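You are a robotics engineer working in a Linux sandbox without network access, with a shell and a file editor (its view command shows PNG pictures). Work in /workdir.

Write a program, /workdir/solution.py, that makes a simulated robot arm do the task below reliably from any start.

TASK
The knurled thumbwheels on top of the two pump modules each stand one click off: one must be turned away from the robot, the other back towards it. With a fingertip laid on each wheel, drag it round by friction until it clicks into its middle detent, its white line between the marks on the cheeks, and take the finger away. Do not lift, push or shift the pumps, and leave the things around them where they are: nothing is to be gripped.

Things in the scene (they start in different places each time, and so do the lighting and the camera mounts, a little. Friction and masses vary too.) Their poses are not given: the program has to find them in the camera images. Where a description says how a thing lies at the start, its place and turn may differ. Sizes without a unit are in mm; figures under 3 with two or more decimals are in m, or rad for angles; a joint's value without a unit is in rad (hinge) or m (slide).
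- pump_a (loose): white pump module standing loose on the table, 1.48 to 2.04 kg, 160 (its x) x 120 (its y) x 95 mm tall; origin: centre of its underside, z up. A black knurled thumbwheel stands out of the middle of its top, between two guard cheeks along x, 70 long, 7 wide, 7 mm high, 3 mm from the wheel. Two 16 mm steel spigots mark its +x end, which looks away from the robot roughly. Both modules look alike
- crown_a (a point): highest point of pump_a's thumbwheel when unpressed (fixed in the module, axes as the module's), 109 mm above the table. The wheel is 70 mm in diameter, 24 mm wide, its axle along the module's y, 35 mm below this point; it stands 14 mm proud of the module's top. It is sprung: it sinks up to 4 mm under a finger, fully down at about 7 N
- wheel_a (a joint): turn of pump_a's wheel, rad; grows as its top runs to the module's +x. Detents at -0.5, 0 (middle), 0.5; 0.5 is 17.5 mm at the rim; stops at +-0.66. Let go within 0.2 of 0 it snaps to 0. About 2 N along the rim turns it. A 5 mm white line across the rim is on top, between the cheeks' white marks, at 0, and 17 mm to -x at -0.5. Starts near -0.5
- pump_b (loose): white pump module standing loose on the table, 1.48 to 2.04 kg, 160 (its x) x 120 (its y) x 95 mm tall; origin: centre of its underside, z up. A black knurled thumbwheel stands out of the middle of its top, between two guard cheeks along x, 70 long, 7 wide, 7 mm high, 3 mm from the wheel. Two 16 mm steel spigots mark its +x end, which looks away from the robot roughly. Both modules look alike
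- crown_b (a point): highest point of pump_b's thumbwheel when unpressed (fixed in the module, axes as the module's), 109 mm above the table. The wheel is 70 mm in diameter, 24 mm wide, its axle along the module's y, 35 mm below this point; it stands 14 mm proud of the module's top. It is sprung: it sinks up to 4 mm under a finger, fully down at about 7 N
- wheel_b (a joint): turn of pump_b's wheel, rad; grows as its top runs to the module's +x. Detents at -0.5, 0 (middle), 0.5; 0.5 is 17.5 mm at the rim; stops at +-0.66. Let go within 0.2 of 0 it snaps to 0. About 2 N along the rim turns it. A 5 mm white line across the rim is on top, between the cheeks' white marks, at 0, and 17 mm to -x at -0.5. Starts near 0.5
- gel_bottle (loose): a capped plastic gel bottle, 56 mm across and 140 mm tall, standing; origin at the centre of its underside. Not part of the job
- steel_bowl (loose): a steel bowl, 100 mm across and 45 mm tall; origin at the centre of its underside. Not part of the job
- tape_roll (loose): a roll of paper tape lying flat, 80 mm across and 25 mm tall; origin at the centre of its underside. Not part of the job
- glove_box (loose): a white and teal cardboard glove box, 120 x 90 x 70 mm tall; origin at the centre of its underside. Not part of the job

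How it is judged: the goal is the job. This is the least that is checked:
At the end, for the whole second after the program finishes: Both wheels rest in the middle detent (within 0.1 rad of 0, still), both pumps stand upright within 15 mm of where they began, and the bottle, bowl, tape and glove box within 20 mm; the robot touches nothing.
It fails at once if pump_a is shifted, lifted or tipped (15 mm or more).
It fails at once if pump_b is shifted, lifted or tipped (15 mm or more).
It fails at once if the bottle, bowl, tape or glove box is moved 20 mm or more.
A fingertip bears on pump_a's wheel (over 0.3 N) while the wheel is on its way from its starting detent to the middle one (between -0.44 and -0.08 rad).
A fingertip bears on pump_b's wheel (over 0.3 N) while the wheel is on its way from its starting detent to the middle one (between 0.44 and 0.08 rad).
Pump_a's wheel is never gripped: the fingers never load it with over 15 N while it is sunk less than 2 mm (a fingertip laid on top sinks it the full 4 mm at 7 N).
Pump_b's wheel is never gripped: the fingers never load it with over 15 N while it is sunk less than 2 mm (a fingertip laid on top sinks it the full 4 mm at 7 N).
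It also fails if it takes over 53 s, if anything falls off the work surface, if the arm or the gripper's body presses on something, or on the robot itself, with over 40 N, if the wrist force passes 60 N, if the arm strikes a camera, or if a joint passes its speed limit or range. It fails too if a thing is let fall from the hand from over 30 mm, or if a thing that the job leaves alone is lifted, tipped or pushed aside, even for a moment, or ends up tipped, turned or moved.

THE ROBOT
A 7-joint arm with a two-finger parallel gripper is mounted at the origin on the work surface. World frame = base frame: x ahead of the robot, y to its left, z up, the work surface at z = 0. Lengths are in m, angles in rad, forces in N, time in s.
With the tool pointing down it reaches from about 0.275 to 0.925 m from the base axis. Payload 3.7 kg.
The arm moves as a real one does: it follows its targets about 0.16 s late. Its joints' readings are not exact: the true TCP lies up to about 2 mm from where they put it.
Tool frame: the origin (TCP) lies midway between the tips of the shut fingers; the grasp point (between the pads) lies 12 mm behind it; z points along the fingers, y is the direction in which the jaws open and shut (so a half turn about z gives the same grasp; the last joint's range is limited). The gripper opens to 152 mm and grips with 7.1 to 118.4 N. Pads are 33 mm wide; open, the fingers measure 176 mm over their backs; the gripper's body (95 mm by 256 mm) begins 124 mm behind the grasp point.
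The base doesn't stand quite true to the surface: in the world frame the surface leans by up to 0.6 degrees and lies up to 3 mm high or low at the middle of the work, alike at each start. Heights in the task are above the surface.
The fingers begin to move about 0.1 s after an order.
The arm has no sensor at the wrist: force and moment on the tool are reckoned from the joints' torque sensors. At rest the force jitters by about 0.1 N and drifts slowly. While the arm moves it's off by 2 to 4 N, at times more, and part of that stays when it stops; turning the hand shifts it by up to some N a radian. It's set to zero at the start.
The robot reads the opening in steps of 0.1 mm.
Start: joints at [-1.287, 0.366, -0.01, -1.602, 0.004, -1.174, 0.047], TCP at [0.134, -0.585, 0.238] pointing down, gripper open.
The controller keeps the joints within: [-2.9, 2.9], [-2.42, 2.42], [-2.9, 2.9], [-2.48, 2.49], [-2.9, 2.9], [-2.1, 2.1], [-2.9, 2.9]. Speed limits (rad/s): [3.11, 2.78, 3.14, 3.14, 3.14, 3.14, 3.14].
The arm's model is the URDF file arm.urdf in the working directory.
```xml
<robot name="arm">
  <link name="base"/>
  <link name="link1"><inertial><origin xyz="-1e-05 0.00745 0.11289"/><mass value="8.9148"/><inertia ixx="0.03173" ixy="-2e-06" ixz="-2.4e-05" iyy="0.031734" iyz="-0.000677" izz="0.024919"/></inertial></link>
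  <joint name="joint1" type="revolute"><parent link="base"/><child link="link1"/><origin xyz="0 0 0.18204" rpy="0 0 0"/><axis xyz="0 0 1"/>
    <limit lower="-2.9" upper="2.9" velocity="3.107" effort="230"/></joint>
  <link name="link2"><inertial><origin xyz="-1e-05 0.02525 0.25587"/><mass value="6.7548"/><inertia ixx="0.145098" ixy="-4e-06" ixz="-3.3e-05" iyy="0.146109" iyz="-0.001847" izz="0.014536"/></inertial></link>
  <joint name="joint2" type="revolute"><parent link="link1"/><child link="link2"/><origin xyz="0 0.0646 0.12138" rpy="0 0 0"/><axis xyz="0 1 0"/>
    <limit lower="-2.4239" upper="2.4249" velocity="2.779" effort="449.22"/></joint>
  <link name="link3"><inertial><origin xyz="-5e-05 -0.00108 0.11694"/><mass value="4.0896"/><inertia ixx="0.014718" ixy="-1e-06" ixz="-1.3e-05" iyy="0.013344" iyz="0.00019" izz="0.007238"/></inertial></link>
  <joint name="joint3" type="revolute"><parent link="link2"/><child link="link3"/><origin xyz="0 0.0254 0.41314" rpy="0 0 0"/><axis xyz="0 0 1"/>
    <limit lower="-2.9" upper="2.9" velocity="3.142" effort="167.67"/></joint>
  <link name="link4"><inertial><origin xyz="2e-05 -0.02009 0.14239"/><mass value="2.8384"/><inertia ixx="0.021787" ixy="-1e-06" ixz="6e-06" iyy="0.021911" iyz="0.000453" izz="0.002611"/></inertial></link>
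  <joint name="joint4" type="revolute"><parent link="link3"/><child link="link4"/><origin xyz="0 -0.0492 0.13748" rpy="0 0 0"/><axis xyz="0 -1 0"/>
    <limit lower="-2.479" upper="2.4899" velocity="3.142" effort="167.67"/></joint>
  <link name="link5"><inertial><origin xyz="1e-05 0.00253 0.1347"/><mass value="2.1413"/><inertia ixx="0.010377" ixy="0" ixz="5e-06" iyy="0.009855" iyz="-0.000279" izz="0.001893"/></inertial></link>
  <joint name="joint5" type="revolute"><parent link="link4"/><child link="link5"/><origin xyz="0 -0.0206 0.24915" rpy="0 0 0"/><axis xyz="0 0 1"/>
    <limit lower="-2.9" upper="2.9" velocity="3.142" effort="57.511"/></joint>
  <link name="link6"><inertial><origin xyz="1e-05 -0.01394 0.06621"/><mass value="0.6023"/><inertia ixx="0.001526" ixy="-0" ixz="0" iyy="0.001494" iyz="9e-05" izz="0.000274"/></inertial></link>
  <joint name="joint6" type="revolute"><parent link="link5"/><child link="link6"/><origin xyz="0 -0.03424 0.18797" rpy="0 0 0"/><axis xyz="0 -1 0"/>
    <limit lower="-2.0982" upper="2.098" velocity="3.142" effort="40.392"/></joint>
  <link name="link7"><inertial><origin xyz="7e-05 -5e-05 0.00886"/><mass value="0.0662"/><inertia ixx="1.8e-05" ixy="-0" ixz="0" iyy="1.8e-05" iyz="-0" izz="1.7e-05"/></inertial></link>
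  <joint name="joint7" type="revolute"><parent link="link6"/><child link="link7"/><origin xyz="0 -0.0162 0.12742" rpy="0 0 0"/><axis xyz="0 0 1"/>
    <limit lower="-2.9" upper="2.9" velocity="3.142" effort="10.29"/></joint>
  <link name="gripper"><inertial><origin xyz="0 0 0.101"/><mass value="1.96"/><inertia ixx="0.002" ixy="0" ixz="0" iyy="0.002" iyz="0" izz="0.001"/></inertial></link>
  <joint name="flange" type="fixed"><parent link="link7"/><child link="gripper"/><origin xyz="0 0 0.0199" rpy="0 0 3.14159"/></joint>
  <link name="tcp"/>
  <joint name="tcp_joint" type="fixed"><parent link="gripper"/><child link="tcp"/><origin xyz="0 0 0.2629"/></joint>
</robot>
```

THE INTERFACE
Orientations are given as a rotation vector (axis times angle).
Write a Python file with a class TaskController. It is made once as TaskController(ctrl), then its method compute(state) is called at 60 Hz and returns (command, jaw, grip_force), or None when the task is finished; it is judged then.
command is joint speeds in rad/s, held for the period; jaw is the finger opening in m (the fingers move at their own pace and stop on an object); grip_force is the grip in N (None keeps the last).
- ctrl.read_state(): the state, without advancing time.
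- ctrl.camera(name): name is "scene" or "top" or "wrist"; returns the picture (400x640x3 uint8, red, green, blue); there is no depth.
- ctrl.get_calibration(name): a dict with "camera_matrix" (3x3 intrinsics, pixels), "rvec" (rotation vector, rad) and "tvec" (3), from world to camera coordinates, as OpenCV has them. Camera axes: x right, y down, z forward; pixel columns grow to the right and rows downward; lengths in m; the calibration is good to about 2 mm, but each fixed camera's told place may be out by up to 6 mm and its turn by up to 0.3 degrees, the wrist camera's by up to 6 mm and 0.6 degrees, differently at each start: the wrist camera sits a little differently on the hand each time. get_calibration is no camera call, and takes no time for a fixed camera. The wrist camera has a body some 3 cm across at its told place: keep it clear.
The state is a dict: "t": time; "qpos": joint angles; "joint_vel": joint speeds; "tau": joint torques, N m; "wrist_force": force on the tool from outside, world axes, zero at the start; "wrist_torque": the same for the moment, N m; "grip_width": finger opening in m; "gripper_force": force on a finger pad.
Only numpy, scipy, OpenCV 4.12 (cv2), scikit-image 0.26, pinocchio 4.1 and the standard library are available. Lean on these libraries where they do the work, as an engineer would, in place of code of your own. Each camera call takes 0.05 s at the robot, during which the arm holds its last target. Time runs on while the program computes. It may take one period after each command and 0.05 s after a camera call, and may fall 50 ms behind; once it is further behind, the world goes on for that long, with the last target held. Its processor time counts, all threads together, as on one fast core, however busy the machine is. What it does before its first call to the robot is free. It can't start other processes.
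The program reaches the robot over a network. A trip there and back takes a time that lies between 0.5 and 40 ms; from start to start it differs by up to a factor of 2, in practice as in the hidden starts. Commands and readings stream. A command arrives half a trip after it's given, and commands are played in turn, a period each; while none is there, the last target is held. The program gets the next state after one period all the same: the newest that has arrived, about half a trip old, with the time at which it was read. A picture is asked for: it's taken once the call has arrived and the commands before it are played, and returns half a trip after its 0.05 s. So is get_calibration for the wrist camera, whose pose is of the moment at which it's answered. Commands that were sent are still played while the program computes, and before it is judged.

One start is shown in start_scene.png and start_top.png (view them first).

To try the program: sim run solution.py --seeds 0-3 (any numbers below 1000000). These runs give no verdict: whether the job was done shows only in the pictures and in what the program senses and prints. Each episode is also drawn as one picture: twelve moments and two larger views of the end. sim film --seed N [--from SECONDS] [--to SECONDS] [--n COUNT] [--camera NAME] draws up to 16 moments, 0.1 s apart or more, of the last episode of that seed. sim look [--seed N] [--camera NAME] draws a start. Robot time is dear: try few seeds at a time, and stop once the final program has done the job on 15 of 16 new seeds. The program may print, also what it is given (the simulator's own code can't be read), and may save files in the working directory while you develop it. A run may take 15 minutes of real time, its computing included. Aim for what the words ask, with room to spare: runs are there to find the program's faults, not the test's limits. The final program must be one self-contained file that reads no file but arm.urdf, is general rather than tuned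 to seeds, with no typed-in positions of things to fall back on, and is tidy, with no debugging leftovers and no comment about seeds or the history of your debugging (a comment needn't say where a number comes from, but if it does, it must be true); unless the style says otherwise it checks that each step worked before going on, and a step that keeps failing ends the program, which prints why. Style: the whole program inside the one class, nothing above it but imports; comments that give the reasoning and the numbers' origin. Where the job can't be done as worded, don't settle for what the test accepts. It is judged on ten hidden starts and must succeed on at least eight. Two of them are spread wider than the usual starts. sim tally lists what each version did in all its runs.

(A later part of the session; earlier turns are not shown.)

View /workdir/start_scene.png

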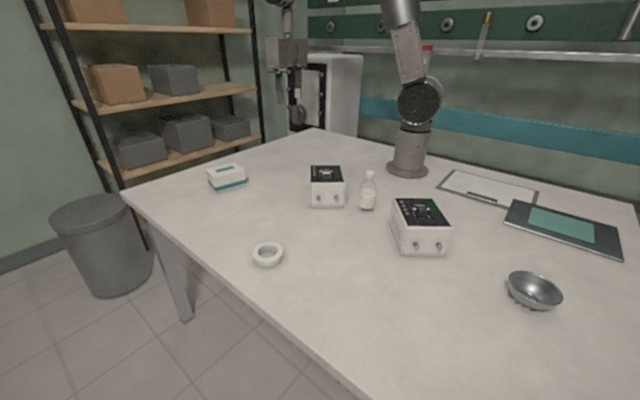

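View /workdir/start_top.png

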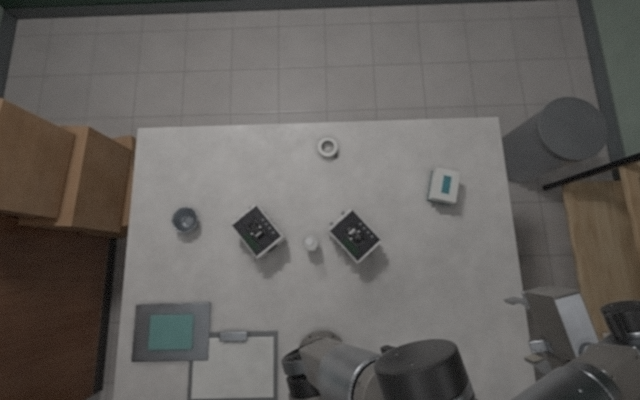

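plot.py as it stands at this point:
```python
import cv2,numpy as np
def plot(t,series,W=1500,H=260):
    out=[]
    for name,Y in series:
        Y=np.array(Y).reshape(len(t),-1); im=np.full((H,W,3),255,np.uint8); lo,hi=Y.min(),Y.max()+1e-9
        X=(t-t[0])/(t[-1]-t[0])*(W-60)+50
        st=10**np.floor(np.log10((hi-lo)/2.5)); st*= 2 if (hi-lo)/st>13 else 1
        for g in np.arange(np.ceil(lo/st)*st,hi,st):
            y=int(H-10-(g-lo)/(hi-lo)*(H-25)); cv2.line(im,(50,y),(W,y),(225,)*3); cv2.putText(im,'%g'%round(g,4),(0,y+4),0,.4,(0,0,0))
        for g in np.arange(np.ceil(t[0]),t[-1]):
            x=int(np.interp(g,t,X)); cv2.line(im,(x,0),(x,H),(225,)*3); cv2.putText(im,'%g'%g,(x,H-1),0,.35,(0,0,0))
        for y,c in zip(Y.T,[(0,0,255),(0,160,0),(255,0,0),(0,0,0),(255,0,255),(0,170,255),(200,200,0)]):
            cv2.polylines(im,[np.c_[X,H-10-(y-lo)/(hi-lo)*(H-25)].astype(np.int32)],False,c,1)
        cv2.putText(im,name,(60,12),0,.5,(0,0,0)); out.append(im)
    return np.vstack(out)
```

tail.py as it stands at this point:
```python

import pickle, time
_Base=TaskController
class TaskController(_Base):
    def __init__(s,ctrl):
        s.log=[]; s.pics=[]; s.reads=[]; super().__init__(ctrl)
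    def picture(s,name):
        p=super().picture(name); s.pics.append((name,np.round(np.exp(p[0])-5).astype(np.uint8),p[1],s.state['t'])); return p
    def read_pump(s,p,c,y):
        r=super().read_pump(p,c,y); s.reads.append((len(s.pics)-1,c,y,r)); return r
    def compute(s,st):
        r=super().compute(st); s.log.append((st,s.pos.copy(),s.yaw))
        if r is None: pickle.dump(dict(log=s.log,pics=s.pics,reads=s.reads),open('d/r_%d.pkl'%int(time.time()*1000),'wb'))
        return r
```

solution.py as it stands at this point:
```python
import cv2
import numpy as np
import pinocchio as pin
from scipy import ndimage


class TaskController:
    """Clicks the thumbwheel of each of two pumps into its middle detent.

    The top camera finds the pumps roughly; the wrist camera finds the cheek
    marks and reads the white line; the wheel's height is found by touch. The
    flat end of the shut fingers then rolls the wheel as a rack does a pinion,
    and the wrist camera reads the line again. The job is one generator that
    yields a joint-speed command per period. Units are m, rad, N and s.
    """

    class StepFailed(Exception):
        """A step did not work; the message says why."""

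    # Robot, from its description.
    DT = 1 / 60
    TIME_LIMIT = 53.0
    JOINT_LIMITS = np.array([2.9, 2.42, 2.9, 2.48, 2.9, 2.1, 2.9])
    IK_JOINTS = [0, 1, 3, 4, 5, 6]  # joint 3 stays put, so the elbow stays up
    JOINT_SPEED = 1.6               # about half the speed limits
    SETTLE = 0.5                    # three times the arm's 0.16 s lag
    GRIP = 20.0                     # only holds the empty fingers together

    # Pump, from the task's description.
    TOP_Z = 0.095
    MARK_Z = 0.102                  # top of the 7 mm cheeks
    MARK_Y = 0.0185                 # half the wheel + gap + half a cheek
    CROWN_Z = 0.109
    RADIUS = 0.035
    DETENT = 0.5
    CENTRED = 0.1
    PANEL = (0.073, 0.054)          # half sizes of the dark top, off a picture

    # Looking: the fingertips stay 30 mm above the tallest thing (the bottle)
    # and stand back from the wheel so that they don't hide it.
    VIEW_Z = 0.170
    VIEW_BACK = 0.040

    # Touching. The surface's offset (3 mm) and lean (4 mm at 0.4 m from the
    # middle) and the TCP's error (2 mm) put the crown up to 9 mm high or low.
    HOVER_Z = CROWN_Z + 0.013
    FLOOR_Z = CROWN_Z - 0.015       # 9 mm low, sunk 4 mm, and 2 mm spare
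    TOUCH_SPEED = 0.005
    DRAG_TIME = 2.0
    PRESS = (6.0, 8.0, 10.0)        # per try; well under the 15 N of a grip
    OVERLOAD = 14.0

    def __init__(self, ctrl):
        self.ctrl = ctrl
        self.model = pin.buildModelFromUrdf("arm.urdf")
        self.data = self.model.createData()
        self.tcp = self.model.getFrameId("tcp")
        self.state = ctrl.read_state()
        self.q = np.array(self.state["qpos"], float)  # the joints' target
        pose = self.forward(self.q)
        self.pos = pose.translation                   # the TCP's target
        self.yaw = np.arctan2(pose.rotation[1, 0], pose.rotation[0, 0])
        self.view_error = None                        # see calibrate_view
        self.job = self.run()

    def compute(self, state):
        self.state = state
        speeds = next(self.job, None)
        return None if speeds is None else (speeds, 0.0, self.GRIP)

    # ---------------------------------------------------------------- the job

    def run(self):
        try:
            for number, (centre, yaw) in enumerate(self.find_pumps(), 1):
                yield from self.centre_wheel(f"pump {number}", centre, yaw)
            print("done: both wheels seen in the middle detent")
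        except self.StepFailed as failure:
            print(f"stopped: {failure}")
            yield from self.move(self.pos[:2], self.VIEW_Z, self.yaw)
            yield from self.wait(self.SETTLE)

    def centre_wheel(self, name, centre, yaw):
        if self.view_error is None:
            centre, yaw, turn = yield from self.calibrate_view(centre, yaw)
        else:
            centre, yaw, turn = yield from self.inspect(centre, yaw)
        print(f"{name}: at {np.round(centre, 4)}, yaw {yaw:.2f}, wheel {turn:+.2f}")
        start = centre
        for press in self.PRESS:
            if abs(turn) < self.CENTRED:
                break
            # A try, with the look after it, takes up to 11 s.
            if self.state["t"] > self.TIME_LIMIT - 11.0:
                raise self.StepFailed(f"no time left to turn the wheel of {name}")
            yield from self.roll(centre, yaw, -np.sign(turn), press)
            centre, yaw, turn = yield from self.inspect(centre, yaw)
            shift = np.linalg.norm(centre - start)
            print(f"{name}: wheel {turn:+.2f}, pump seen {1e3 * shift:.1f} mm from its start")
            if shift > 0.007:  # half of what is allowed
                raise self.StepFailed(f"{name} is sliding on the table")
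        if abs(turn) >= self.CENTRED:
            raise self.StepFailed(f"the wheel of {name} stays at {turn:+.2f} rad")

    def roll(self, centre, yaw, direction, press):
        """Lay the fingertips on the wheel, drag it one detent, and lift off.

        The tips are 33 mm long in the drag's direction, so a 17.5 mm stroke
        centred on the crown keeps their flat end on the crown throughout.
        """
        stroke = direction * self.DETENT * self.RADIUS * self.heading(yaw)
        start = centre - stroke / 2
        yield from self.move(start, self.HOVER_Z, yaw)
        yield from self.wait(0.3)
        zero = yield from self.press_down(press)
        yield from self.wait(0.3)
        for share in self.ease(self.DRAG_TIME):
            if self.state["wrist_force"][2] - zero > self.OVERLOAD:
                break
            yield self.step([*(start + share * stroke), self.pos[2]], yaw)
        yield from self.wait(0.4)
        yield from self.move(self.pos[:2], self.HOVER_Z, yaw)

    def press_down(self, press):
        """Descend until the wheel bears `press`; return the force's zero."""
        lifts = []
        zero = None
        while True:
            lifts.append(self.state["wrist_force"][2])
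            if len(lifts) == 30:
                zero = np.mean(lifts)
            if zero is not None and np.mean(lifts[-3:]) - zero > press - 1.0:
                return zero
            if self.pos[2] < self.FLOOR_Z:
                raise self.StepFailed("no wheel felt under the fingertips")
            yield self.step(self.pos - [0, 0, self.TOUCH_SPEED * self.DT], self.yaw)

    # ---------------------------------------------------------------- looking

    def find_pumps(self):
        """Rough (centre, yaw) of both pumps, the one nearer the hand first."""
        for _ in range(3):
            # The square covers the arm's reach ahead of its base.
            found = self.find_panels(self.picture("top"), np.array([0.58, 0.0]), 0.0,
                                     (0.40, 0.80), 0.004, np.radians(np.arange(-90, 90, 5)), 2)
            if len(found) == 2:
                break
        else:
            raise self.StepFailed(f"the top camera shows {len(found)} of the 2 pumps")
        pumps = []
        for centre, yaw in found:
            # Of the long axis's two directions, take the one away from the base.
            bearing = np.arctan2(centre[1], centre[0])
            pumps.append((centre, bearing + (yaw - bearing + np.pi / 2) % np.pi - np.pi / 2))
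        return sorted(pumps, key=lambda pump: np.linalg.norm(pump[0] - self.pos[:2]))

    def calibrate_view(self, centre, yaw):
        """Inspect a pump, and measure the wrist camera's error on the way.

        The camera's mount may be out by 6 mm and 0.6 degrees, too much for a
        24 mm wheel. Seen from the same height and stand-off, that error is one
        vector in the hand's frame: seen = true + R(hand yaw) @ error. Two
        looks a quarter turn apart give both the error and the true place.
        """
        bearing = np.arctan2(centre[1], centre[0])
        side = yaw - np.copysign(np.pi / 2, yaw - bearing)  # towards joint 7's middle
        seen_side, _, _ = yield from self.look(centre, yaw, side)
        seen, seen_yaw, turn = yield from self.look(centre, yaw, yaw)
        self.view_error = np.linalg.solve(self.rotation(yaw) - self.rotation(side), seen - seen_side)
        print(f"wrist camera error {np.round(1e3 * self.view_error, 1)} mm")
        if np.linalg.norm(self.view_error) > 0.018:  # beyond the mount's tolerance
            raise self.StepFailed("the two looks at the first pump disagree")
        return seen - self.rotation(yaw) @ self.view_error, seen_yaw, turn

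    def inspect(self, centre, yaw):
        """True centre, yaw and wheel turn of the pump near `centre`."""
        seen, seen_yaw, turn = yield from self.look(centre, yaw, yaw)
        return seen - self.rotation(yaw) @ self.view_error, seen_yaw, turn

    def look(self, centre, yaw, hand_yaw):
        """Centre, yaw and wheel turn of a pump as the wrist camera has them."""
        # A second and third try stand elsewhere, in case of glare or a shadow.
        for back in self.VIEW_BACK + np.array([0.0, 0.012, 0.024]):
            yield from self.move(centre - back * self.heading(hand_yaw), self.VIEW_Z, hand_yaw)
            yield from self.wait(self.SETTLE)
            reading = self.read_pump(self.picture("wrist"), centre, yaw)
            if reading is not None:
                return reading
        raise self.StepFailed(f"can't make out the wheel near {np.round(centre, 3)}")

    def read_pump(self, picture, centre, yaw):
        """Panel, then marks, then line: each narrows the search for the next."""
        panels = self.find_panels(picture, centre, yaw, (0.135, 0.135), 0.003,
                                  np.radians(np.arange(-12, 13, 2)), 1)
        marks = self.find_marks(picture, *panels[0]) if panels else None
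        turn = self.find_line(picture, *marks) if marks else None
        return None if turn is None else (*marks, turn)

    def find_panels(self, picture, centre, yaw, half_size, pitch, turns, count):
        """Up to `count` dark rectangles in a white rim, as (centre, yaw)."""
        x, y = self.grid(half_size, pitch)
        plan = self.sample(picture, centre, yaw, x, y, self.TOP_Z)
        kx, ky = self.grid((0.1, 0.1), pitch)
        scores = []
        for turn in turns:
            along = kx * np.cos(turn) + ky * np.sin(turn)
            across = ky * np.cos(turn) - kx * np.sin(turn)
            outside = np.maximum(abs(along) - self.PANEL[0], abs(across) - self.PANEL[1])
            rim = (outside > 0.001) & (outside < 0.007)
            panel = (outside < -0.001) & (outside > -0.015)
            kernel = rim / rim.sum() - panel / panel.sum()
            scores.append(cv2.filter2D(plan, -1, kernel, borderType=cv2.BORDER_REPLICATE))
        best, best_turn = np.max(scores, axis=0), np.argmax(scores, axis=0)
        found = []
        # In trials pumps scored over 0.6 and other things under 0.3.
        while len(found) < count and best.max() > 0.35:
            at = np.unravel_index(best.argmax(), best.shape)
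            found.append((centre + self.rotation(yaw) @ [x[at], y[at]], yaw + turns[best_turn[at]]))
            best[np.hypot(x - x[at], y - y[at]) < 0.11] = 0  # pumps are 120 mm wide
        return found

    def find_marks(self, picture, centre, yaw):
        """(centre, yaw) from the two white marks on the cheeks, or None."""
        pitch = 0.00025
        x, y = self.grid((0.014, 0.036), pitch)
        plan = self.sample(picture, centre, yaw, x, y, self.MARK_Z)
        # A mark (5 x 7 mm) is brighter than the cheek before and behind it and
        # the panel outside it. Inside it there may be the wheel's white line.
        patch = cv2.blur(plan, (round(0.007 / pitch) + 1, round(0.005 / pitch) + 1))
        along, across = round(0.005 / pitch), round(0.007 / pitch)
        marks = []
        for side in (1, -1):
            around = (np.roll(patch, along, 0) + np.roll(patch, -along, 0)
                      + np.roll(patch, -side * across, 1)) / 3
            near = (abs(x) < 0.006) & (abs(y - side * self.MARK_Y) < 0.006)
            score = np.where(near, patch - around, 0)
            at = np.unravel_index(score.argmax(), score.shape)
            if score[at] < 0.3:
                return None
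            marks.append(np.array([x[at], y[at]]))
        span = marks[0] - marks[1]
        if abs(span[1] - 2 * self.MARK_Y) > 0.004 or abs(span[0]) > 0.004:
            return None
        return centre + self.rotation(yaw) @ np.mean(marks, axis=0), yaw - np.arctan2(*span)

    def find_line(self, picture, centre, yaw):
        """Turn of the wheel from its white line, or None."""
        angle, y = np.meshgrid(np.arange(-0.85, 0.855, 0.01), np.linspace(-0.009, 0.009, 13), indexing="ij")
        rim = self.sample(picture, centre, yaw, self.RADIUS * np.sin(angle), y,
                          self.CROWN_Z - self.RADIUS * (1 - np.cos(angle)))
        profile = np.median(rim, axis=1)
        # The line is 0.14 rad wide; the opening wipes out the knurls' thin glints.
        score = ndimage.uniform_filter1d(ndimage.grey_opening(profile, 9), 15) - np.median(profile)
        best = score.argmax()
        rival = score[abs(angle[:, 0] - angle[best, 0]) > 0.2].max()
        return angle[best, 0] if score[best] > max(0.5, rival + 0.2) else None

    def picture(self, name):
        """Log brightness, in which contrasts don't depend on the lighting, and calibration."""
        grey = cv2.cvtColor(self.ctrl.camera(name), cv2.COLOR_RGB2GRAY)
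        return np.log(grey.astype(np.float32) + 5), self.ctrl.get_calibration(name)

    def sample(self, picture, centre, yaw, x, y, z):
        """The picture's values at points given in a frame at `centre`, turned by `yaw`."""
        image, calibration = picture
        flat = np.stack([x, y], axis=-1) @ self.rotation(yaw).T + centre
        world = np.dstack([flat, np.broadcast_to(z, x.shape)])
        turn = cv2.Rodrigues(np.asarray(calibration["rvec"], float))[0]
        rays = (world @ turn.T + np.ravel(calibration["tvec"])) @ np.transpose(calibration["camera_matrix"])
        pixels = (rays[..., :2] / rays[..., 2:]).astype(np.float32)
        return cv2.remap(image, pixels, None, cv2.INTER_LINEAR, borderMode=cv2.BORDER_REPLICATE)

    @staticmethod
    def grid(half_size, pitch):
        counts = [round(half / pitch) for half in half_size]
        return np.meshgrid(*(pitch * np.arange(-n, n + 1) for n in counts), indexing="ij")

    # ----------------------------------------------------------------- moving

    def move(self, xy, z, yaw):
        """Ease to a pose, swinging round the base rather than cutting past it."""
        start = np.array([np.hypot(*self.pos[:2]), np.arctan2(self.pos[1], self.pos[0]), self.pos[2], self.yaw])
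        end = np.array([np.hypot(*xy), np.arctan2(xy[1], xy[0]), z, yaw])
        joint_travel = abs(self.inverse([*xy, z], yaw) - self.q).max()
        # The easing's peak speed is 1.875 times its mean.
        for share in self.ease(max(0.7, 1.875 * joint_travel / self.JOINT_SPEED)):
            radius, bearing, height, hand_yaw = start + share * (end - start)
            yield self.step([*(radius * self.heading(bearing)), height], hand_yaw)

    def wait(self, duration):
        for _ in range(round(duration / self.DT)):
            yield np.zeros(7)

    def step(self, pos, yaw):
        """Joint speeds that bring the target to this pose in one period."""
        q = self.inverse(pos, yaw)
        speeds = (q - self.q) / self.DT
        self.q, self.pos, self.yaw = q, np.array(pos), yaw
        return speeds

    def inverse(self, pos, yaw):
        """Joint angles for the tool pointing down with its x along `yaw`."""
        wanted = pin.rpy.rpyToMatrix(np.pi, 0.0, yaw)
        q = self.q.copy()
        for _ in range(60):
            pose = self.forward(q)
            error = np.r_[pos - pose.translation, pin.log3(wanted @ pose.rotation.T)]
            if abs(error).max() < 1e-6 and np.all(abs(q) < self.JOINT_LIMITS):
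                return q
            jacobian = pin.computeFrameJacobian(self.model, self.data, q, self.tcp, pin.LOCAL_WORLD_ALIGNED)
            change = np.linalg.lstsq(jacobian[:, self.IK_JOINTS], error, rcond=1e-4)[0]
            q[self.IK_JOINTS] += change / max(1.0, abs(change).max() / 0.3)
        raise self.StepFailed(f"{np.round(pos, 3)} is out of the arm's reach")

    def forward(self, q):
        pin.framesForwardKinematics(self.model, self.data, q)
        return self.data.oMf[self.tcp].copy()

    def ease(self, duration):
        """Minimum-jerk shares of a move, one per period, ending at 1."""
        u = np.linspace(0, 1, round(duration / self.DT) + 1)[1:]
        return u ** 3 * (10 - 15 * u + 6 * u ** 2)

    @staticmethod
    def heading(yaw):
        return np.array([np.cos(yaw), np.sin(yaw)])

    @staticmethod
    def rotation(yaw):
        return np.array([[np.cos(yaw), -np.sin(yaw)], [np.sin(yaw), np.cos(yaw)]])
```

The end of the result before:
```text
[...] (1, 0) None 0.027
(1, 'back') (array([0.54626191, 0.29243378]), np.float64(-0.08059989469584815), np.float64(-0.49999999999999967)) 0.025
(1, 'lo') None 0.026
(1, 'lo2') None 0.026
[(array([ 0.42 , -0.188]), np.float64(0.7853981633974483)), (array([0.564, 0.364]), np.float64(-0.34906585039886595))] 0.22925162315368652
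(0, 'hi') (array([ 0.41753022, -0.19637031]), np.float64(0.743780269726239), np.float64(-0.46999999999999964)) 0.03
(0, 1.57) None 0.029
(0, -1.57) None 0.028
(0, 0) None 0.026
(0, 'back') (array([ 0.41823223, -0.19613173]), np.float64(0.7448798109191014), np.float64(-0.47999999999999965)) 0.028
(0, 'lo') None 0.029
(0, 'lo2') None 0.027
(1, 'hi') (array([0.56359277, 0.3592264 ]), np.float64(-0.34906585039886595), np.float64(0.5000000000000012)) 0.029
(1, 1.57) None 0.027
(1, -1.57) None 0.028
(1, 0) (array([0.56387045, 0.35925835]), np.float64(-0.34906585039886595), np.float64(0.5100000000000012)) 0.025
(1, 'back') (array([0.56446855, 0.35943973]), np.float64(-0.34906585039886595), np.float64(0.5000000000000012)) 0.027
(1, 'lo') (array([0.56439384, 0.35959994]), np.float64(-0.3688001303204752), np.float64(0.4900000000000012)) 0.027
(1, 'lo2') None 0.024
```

```bash
cd /workdir; cat > pl.py <<'E'
import pickle,glob,cv2,sys,numpy as np,pinocchio as pin
from plot import plot
m=pin.buildModelFromUrdf('arm.urdf');d=m.createData();f=m.getFrameId('tcp')
def fk(q):
    pin.framesForwardKinematics(m,d,q);return d.oMf[f].translation.copy()
rows=[]
for fn in sorted(glob.glob('d/r_*'))[-int(sys.argv[1]):]:
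    L=pickle.load(open(fn,'rb'))['log']; z=np.array([l[1][2] for l in L]); on=np.flatnonzero(z<.1225)
    row=[]
    for seg in np.split(on,np.flatnonzero(np.diff(on)>1)+1)[:2]:
        S=[L[i] for i in seg]; t=np.array([l[0]['t'] for l in S]); a=S[0][2]; R=np.array([[np.cos(a),np.sin(a),0],[-np.sin(a),np.cos(a),0],[0,0,1]])
        F=np.array([l[0]['wrist_force'] for l in S]); F=(F-F[20:50].mean(0))@R.T
        o=np.r_[S[0][1][:2],.109]; P=(np.array([fk(l[0]['qpos']) for l in S])-o)@R.T; C=(np.array([l[1] for l in S])-o)@R.T
        row.append(plot(t,[('F',F),('pos',1e3*np.c_[P,C[:,[0,2]]])],W=800,H=230))
    while len(row)<2: row.append(row[0]*0)
    rows.append(np.hstack(row))
cv2.imwrite('m.png',np.vstack(rows))
E
cat solution.py tail.py > dev.py; sim run dev.py --seeds 0-1; python pl.py 2
```

View /workdir/m.png

```text
seed 0: ran (31.62 s, 0.11 s of it while the program computed)
  peaks (forces smoothed over 0.04 s; joint_speed as a share of its limit): {'wrist_N': 32.04, 'joint_speed': 0.5}
  printed:
    wrist camera error [-5.  -0.6] mm
    pump 1: at [ 0.6289 -0.1818], yaw 0.16, wheel +0.50
    pump 1: wheel +0.50, pump seen 0.5 mm from its start
    pump 1: wheel +0.49, pump seen 0.5 mm from its start
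    pump 1: wheel +0.49, pump seen 0.4 mm from its start
    stopped: the wheel of pump 1 stays at +0.49 rad
seed 1: ran (32.32 s, 0.06 s of it while the program computed)
  peaks (forces smoothed over 0.04 s; joint_speed as a share of its limit): {'wrist_N': 22.1, 'joint_speed': 0.5}
  printed:
    wrist camera error [-3.9  3.9] mm
    pump 1: at [ 0.4234 -0.1967], yaw 0.75, wheel -0.49
    pump 1: wheel -0.49, pump seen 2.5 mm from its start
    pump 1: wheel -0.49, pump seen 4.7 mm from its start
    pump 1: wheel -0.49, pump seen 7.6 mm from its start
    stopped: pump 1 is sliding on the table
seed 0 drawn, picture: /workdir/pics/film_6_0.png
seed 1 drawn, picture: /workdir/pics/film_6_1.png
2 run
```

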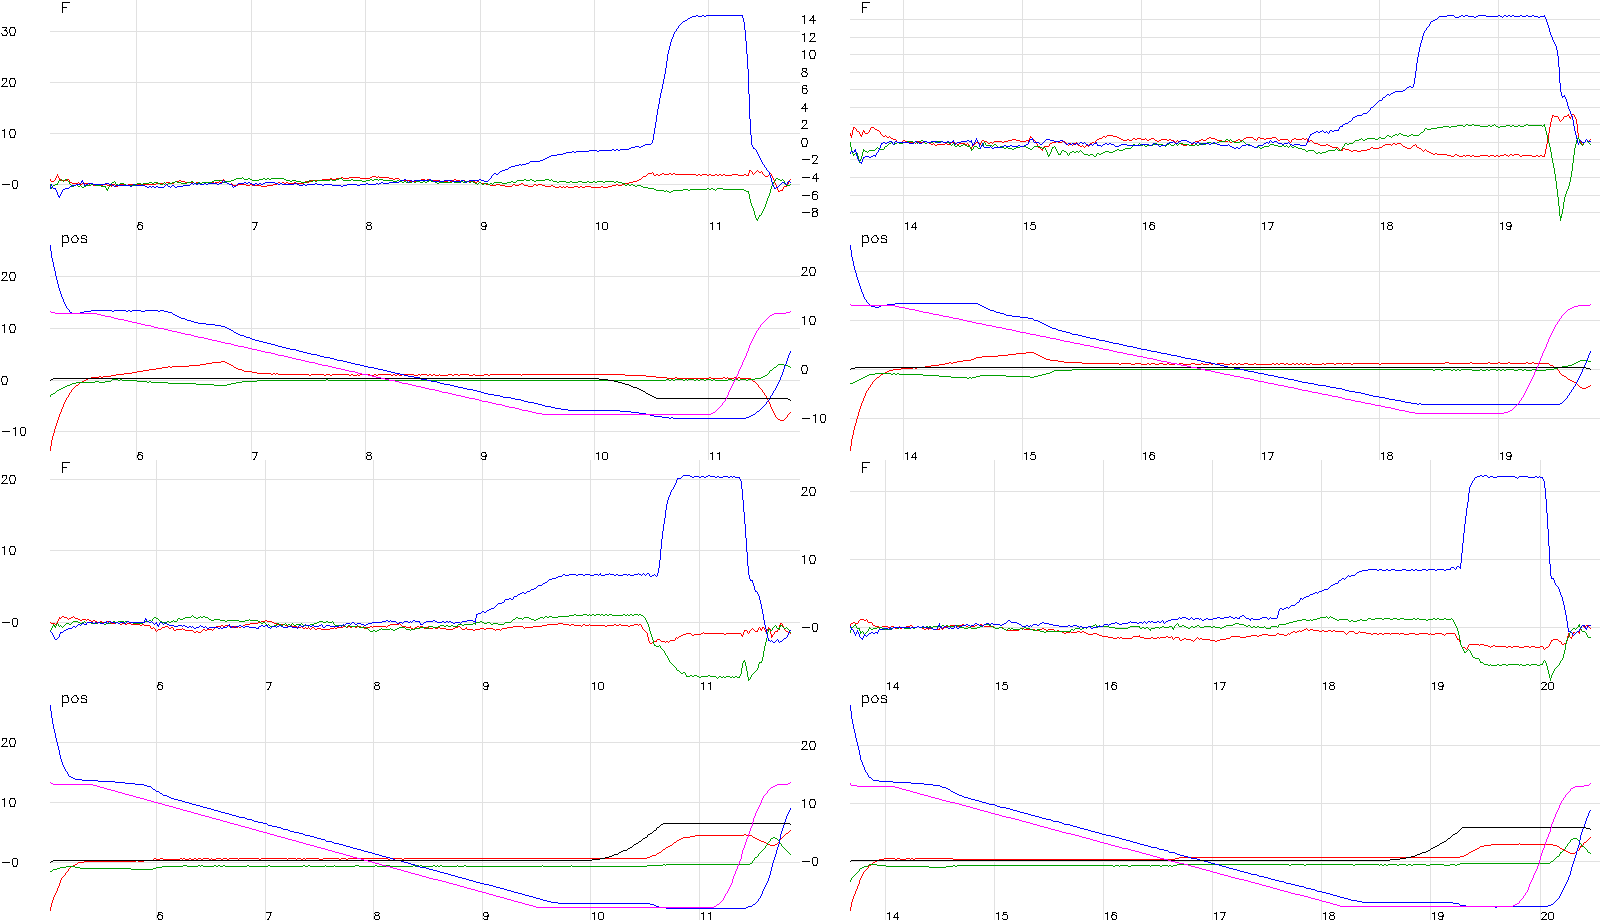

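```bash
cd /workdir; python -c "
import pickle,glob,cv2,numpy as np
from plot import plot
D=pickle.load(open(sorted(glob.glob('d/p1*'))[0],'rb')); L=D['log']
L=[l for l in L if 10.5<l[0]['t']<18]
t=np.array([l[0]['t'] for l in L]); q=np.array([l[0]['qpos'] for l in L]); c=np.array([l[1] for l in L]);v=np.array([l[0]['joint_vel'] for l in L])
S=[]
cd=np.array([np.interp(t-.19,t,c[:,j]) for j in range(7)]).T
for j in (0,1,3,4,5): S.append(('j%d meas, cmd delayed (mrad), clipped'%(j+1),np.clip(1e3*(np.c_[q[:,j],cd[:,j],c[:,j]]-c[np.searchsorted(t,14.2),j]),-25,25)))
S.append(('err',np.clip(1e3*(q-cd),-6,6)))
cv2.imwrite('m.png',plot(t,S,H=240))
"
```

View /workdir/m.png

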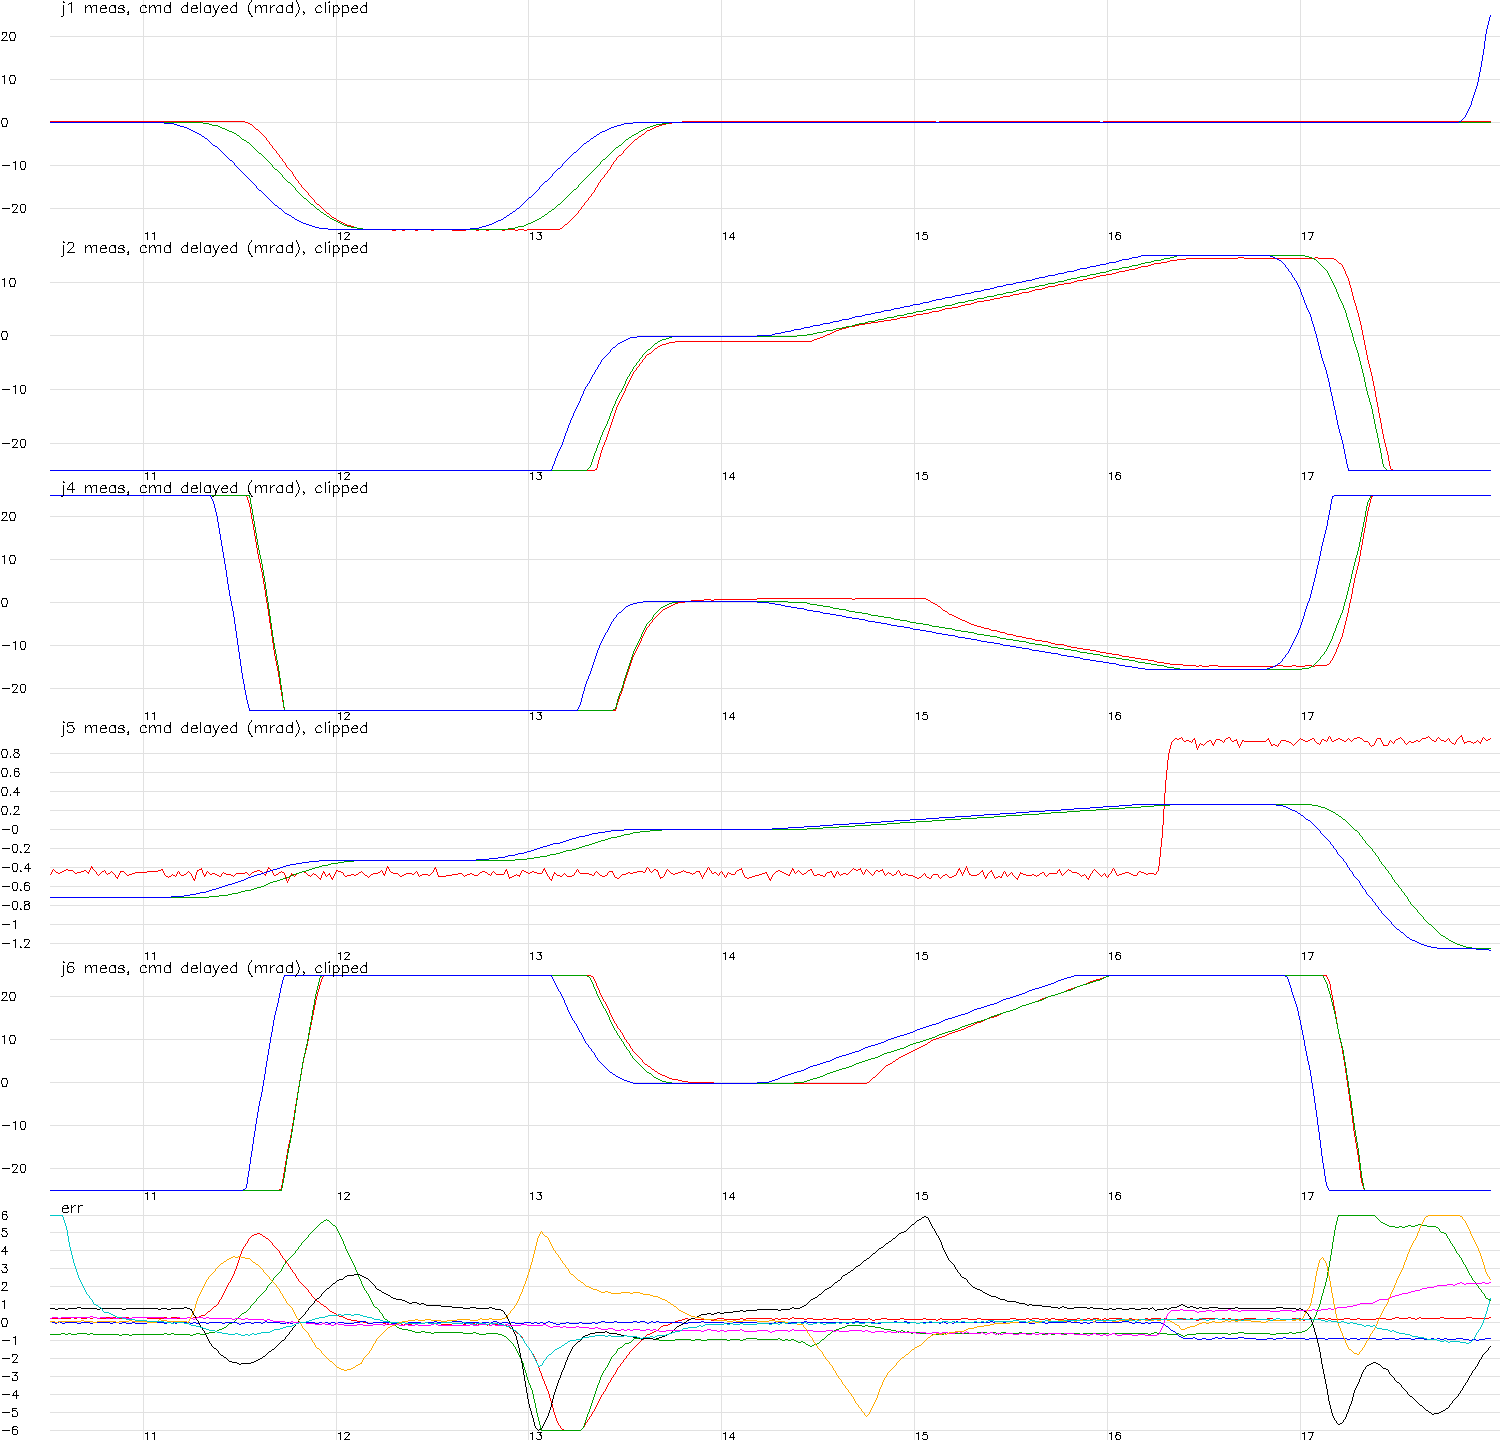

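```bash
cd /workdir; cat > ed.py <<'E'
s=open('solution.py').read()
def sub(a,b,new):
    global s
    i=s.index(a); j=s.index(b,i); s=s[:i]+new+s[j:]
def rep(a,b):
    global s
    assert s.count(a)==1,a; s=s.replace(a,b)
sub("    TOUCH_SPEED =","    def __init__",'''    TOUCH_SPEED = 0.005
    # The wheel's spring is the only give there is, so the press stays short of
    # its hard stop at 7 N. With 2 N needed at the rim, 5 N asks a friction
    # coefficient of 0.4; further tries press a little harder.
    PRESS = (5.0, 5.7, 6.3)
    PRESS_LAG = 1.5                 # measured rise after the descent is ended
    OVERLOAD = 12.0                 # on the hard stop, yet short of a 15 N grip
    DRAG_TIME = 1.8

''')
sub("        pose = self.forward(self.q)\n        self.pos","        self.view_error","")
rep("            yield from self.move(self.pos[:2], self.VIEW_Z, self.yaw)\n","            yield from self.rise(max(0.0, self.VIEW_Z - self.tip()[2]))\n")
sub("    def roll(","    # ---------------------------------------------------------------- looking",'''    def roll(self, centre, yaw, direction, press):
        """Lay the fingertips on the wheel, drag it one detent, and lift off.

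        The tips are 33 mm long in the drag's direction, so a 17.5 mm stroke
        centred on the crown keeps their flat end on the crown throughout.

        A joint that reverses sticks for about 5 mrad (measured), which is 3 mm
        at the tip: with all joints working, the tip would dip onto the wheel's
        hard stop. So each stage has its own joints. Shoulder and elbow descend;
        base and wrist pitch drag, as both swing the tip level; and all four
        take a run-up in the air, so that none reverses on the wheel.
        """
        middle = self.inverse([*centre, self.CROWN_Z], yaw)
        stroke = direction * self.DETENT * self.RADIUS * self.heading(yaw)
        drag = self.joint_step(middle, [0, 5], [*stroke, 0.0])
        down = self.joint_step(middle, [1, 3], [0.0, 0.0, -1.0])  # per metre
        hover = middle - drag / 2 - (self.HOVER_Z - self.CROWN_Z) * down
        yield from self.move(hover - 0.6 * drag - 0.012 * down)
        yield from self.move(hover)
        zero = yield from self.press_down(down, press)
        yield from self.wait(0.3)
        start, loads = self.q, []
        for share in self.ease(self.DRAG_TIME):
            loads.append(self.state["wrist_force"][2] - zero)
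            if loads[-1] > self.OVERLOAD:
                break
            yield self.step(start + share * drag)
        print(f"dragged with {min(loads):.1f} to {max(loads):.1f} N on the wheel")
        yield from self.wait(0.4)
        yield from self.rise(0.015)

    def press_down(self, down, press):
        """Descend until the wheel bears `press`; return the force's zero.

        The force reading wanders by 1 N or so in a descent, so its zero is
        what it read 0.6 to 1.1 s ago: 3 mm or more above, before the touch.
        """
        forces = []
        while self.tip()[2] > self.FLOOR_Z:
            forces.append(self.state["wrist_force"][2])
            zero = np.median(forces[-66:-36] if len(forces) > 50 else forces[:15])
            if np.mean(forces[-3:]) - zero > press - self.PRESS_LAG:
                return zero
            yield self.step(self.q + down * self.TOUCH_SPEED * self.DT)
        raise self.StepFailed("no wheel felt under the fingertips")

    def rise(self, height):
        """Lift with the shoulder alone: one joint can't swerve by sticking."""
        q = self.q.copy()
        q[1] -= height / np.hypot(*self.tip()[:2])
        yield from self.move(q)

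''')
rep("pump[0] - self.pos[:2]","pump[0] - self.tip()[:2]")
rep("            yield from self.move(centre - back * self.heading(hand_yaw), self.VIEW_Z, hand_yaw)\n",
"            stand = centre - back * self.heading(hand_yaw)\n            yield from self.move(self.inverse([*stand, self.VIEW_Z], hand_yaw))\n")
sub("    def move(","    def ease(",'''    def move(self, q):
        """Ease to joint angles `q`; the easing's peak speed is 1.875 times its mean."""
        start = self.q
        for share in self.ease(max(0.7, 1.875 * abs(q - start).max() / self.JOINT_SPEED)):
            yield self.step(start + share * (q - start))

    def wait(self, duration):
        for _ in range(round(duration / self.DT)):
            yield np.zeros(7)

    def step(self, q):
        """Joint speeds that bring the target to `q` in one period."""
        speeds = (q - self.q) / self.DT
        self.q = q
        return speeds

    def inverse(self, pos, yaw):
        """Joint angles for the tool pointing down with its x along `yaw`."""
        wanted = pin.rpy.rpyToMatrix(np.pi, 0.0, yaw)
        q = self.q.copy()
        q[0], q[6] = np.arctan2(pos[1], pos[0]), 0.0  # keeps joint 7 near its middle
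        for _ in range(60):
            pose = self.forward(q)
            error = np.r_[pos - pose.translation, pin.log3(wanted @ pose.rotation.T)]
            if abs(error).max() < 1e-6 and np.all(abs(q) < self.JOINT_LIMITS):
                return q
            change = self.joint_step(q, self.IK_JOINTS, error)
            q += change / max(1.0, abs(change).max() / 0.3)
        raise self.StepFailed(f"{np.round(pos, 3)} is out of the arm's reach")

    def joint_step(self, q, joints, motion):
        """Change of `joints` that best makes a small TCP shift (3) or shift and turn (6)."""
        jacobian = pin.computeFrameJacobian(self.model, self.data, q, self.tcp, pin.LOCAL_WORLD_ALIGNED)
        change = np.zeros(7)
        change[joints] = np.linalg.lstsq(jacobian[:len(motion), joints], motion, rcond=1e-4)[0]
        return change

    def forward(self, q):
        pin.framesForwardKinematics(self.model, self.data, q)
        return self.data.oMf[self.tcp].copy()

    def tip(self):
        """Where the joints' target puts the TCP."""
        return self.forward(self.q).translation

''')
rep("        self.view_error = None                        # see","        self.view_error = None                        # see")
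open('solution.py','w').write(s)
E
python ed.py; sed -i 's/s.log.append((st,s.pos.copy(),s.yaw))/R=s.forward(s.q).rotation; s.log.append((st,s.tip().copy(),np.arctan2(R[1,0],R[0,0])))/' tail.py
cat > kin.py <<'E'
import numpy as np
from solution import TaskController as T
class C:
    def read_state(s): return dict(qpos=[-1.287, 0.366, -0.01, -1.602, 0.004, -1.174, 0.047])
s=T(C()); q0=s.q.copy()
Q={}
for r in (.25,.27,.3,.4,.5,.6,.7,.8,.87,.9):
    try:
        Q[r]=q=s.inverse([r,0,.17],0); m=s.inverse([r,0,.109],.5)
        print(r,q.round(2),m.round(2),s.joint_step(m,[1,3],[0,0,-1]).round(2),s.joint_step(m,[0,5],[.0175*.87,.0175*.48,0]).round(3),min(s.forward(q0+u*(q-q0)).translation[2] for u in np.linspace(0,1,21)))
    except Exception as e: print(e)
for a,b in((.3,.8),(.4,.7),(.3,.87)): print([round(s.forward(Q[a]+u*(Q[b]-Q[a])).translation[2],3) for u in np.linspace(0,1,11)])
E
python kin.py
```

```text
[0.25  0.    0.109] is out of the arm's reach
0.27 [ 0.12 -0.14 -0.01 -2.37 -0.   -0.91  0.11] [ 0.12 -0.02 -0.01 -2.46 -0.   -0.7  -0.39] [0.   5.14 0.   1.34 0.   0.   0.  ] [0.025 0.    0.    0.    0.    0.037 0.   ] 0.1699999859828938
0.3 [ 0.11 -0.08 -0.01 -2.32 -0.   -0.9   0.1 ] [ 0.11  0.03 -0.01 -2.41  0.   -0.7  -0.4 ] [0.   4.45 0.   1.16 0.   0.   0.  ] [0.023 0.    0.    0.    0.    0.037 0.   ] 0.1699999992309399
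0.4 [ 0.08  0.1  -0.01 -2.14  0.   -0.9   0.07] [ 0.08  0.2  -0.01 -2.21  0.   -0.73 -0.43] [0.   3.11 0.   0.82 0.   0.   0.  ] [0.018 0.    0.    0.    0.    0.037 0.   ] 0.16999999900799184
0.5 [ 0.07  0.27 -0.01 -1.93  0.   -0.95  0.06] [ 0.07  0.34 -0.01 -1.99  0.   -0.8  -0.44] [0.   2.42 0.   0.66 0.   0.   0.  ] [0.015 0.    0.    0.    0.    0.037 0.   ] 0.16999994151537856
0.6 [ 0.06  0.42 -0.01 -1.69  0.   -1.03  0.05] [ 0.06  0.49 -0.01 -1.75  0.01 -0.9  -0.45] [0.   1.99 0.   0.57 0.   0.   0.  ] [0.013 0.    0.    0.    0.    0.037 0.   ] 0.1700000004506596
0.7 [ 0.05  0.58 -0.01 -1.42  0.01 -1.14  0.04] [ 0.05  0.64 -0.01 -1.48  0.01 -1.02 -0.46] [0.   1.71 0.   0.52 0.   0.   0.  ] [0.011 0.    0.    0.    0.    0.037 0.   ] 0.16999996202488254
0.8 [ 0.04  0.76 -0.01 -1.09  0.01 -1.29  0.03] [ 0.04  0.8  -0.01 -1.16  0.01 -1.18 -0.47] [0.   1.51 0.   0.51 0.   0.   0.  ] [0.01  0.    0.    0.    0.    0.037 0.   ] 0.16999999967964918
0.87 [ 0.04  0.92 -0.01 -0.79  0.01 -1.44  0.03] [ 0.04  0.95 -0.01 -0.87  0.01 -1.32 -0.47] [0.   1.41 0.   0.53 0.   0.   0.  ] [0.009 0.    0.    0.    0.    0.037 0.   ] 0.16999999813104094
0.9 [ 0.04  1.   -0.01 -0.62  0.01 -1.52  0.03] [ 0.04  1.02 -0.01 -0.72  0.01 -1.4  -0.47] [0.   1.38 0.   0.55 0.   0.   0.  ] [0.009 0.    0.    0.    0.    0.037 0.   ] 0.16999999999198995
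[np.float64(0.17), np.float64(0.185), np.float64(0.197), np.float64(0.205), np.float64(0.21), np.float64(0.211), np.float64(0.209), np.float64(0.204), np.float64(0.196), np.float64(0.184), np.float64(0.17)]
[np.float64(0.17), np.float64(0.175), np.float64(0.179), np.float64(0.181), np.float64(0.183), np.float64(0.183), np.float64(0.183), np.float64(0.181), np.float64(0.178), np.float64(0.175), np.float64(0.17)]
[np.float64(0.17), np.float64(0.19), np.float64(0.206), np.float64(0.217), np.float64(0.223), np.float64(0.225), np.float64(0.222), np.float64(0.215), np.float64(0.204), np.float64(0.189), np.float64(0.17)]
```

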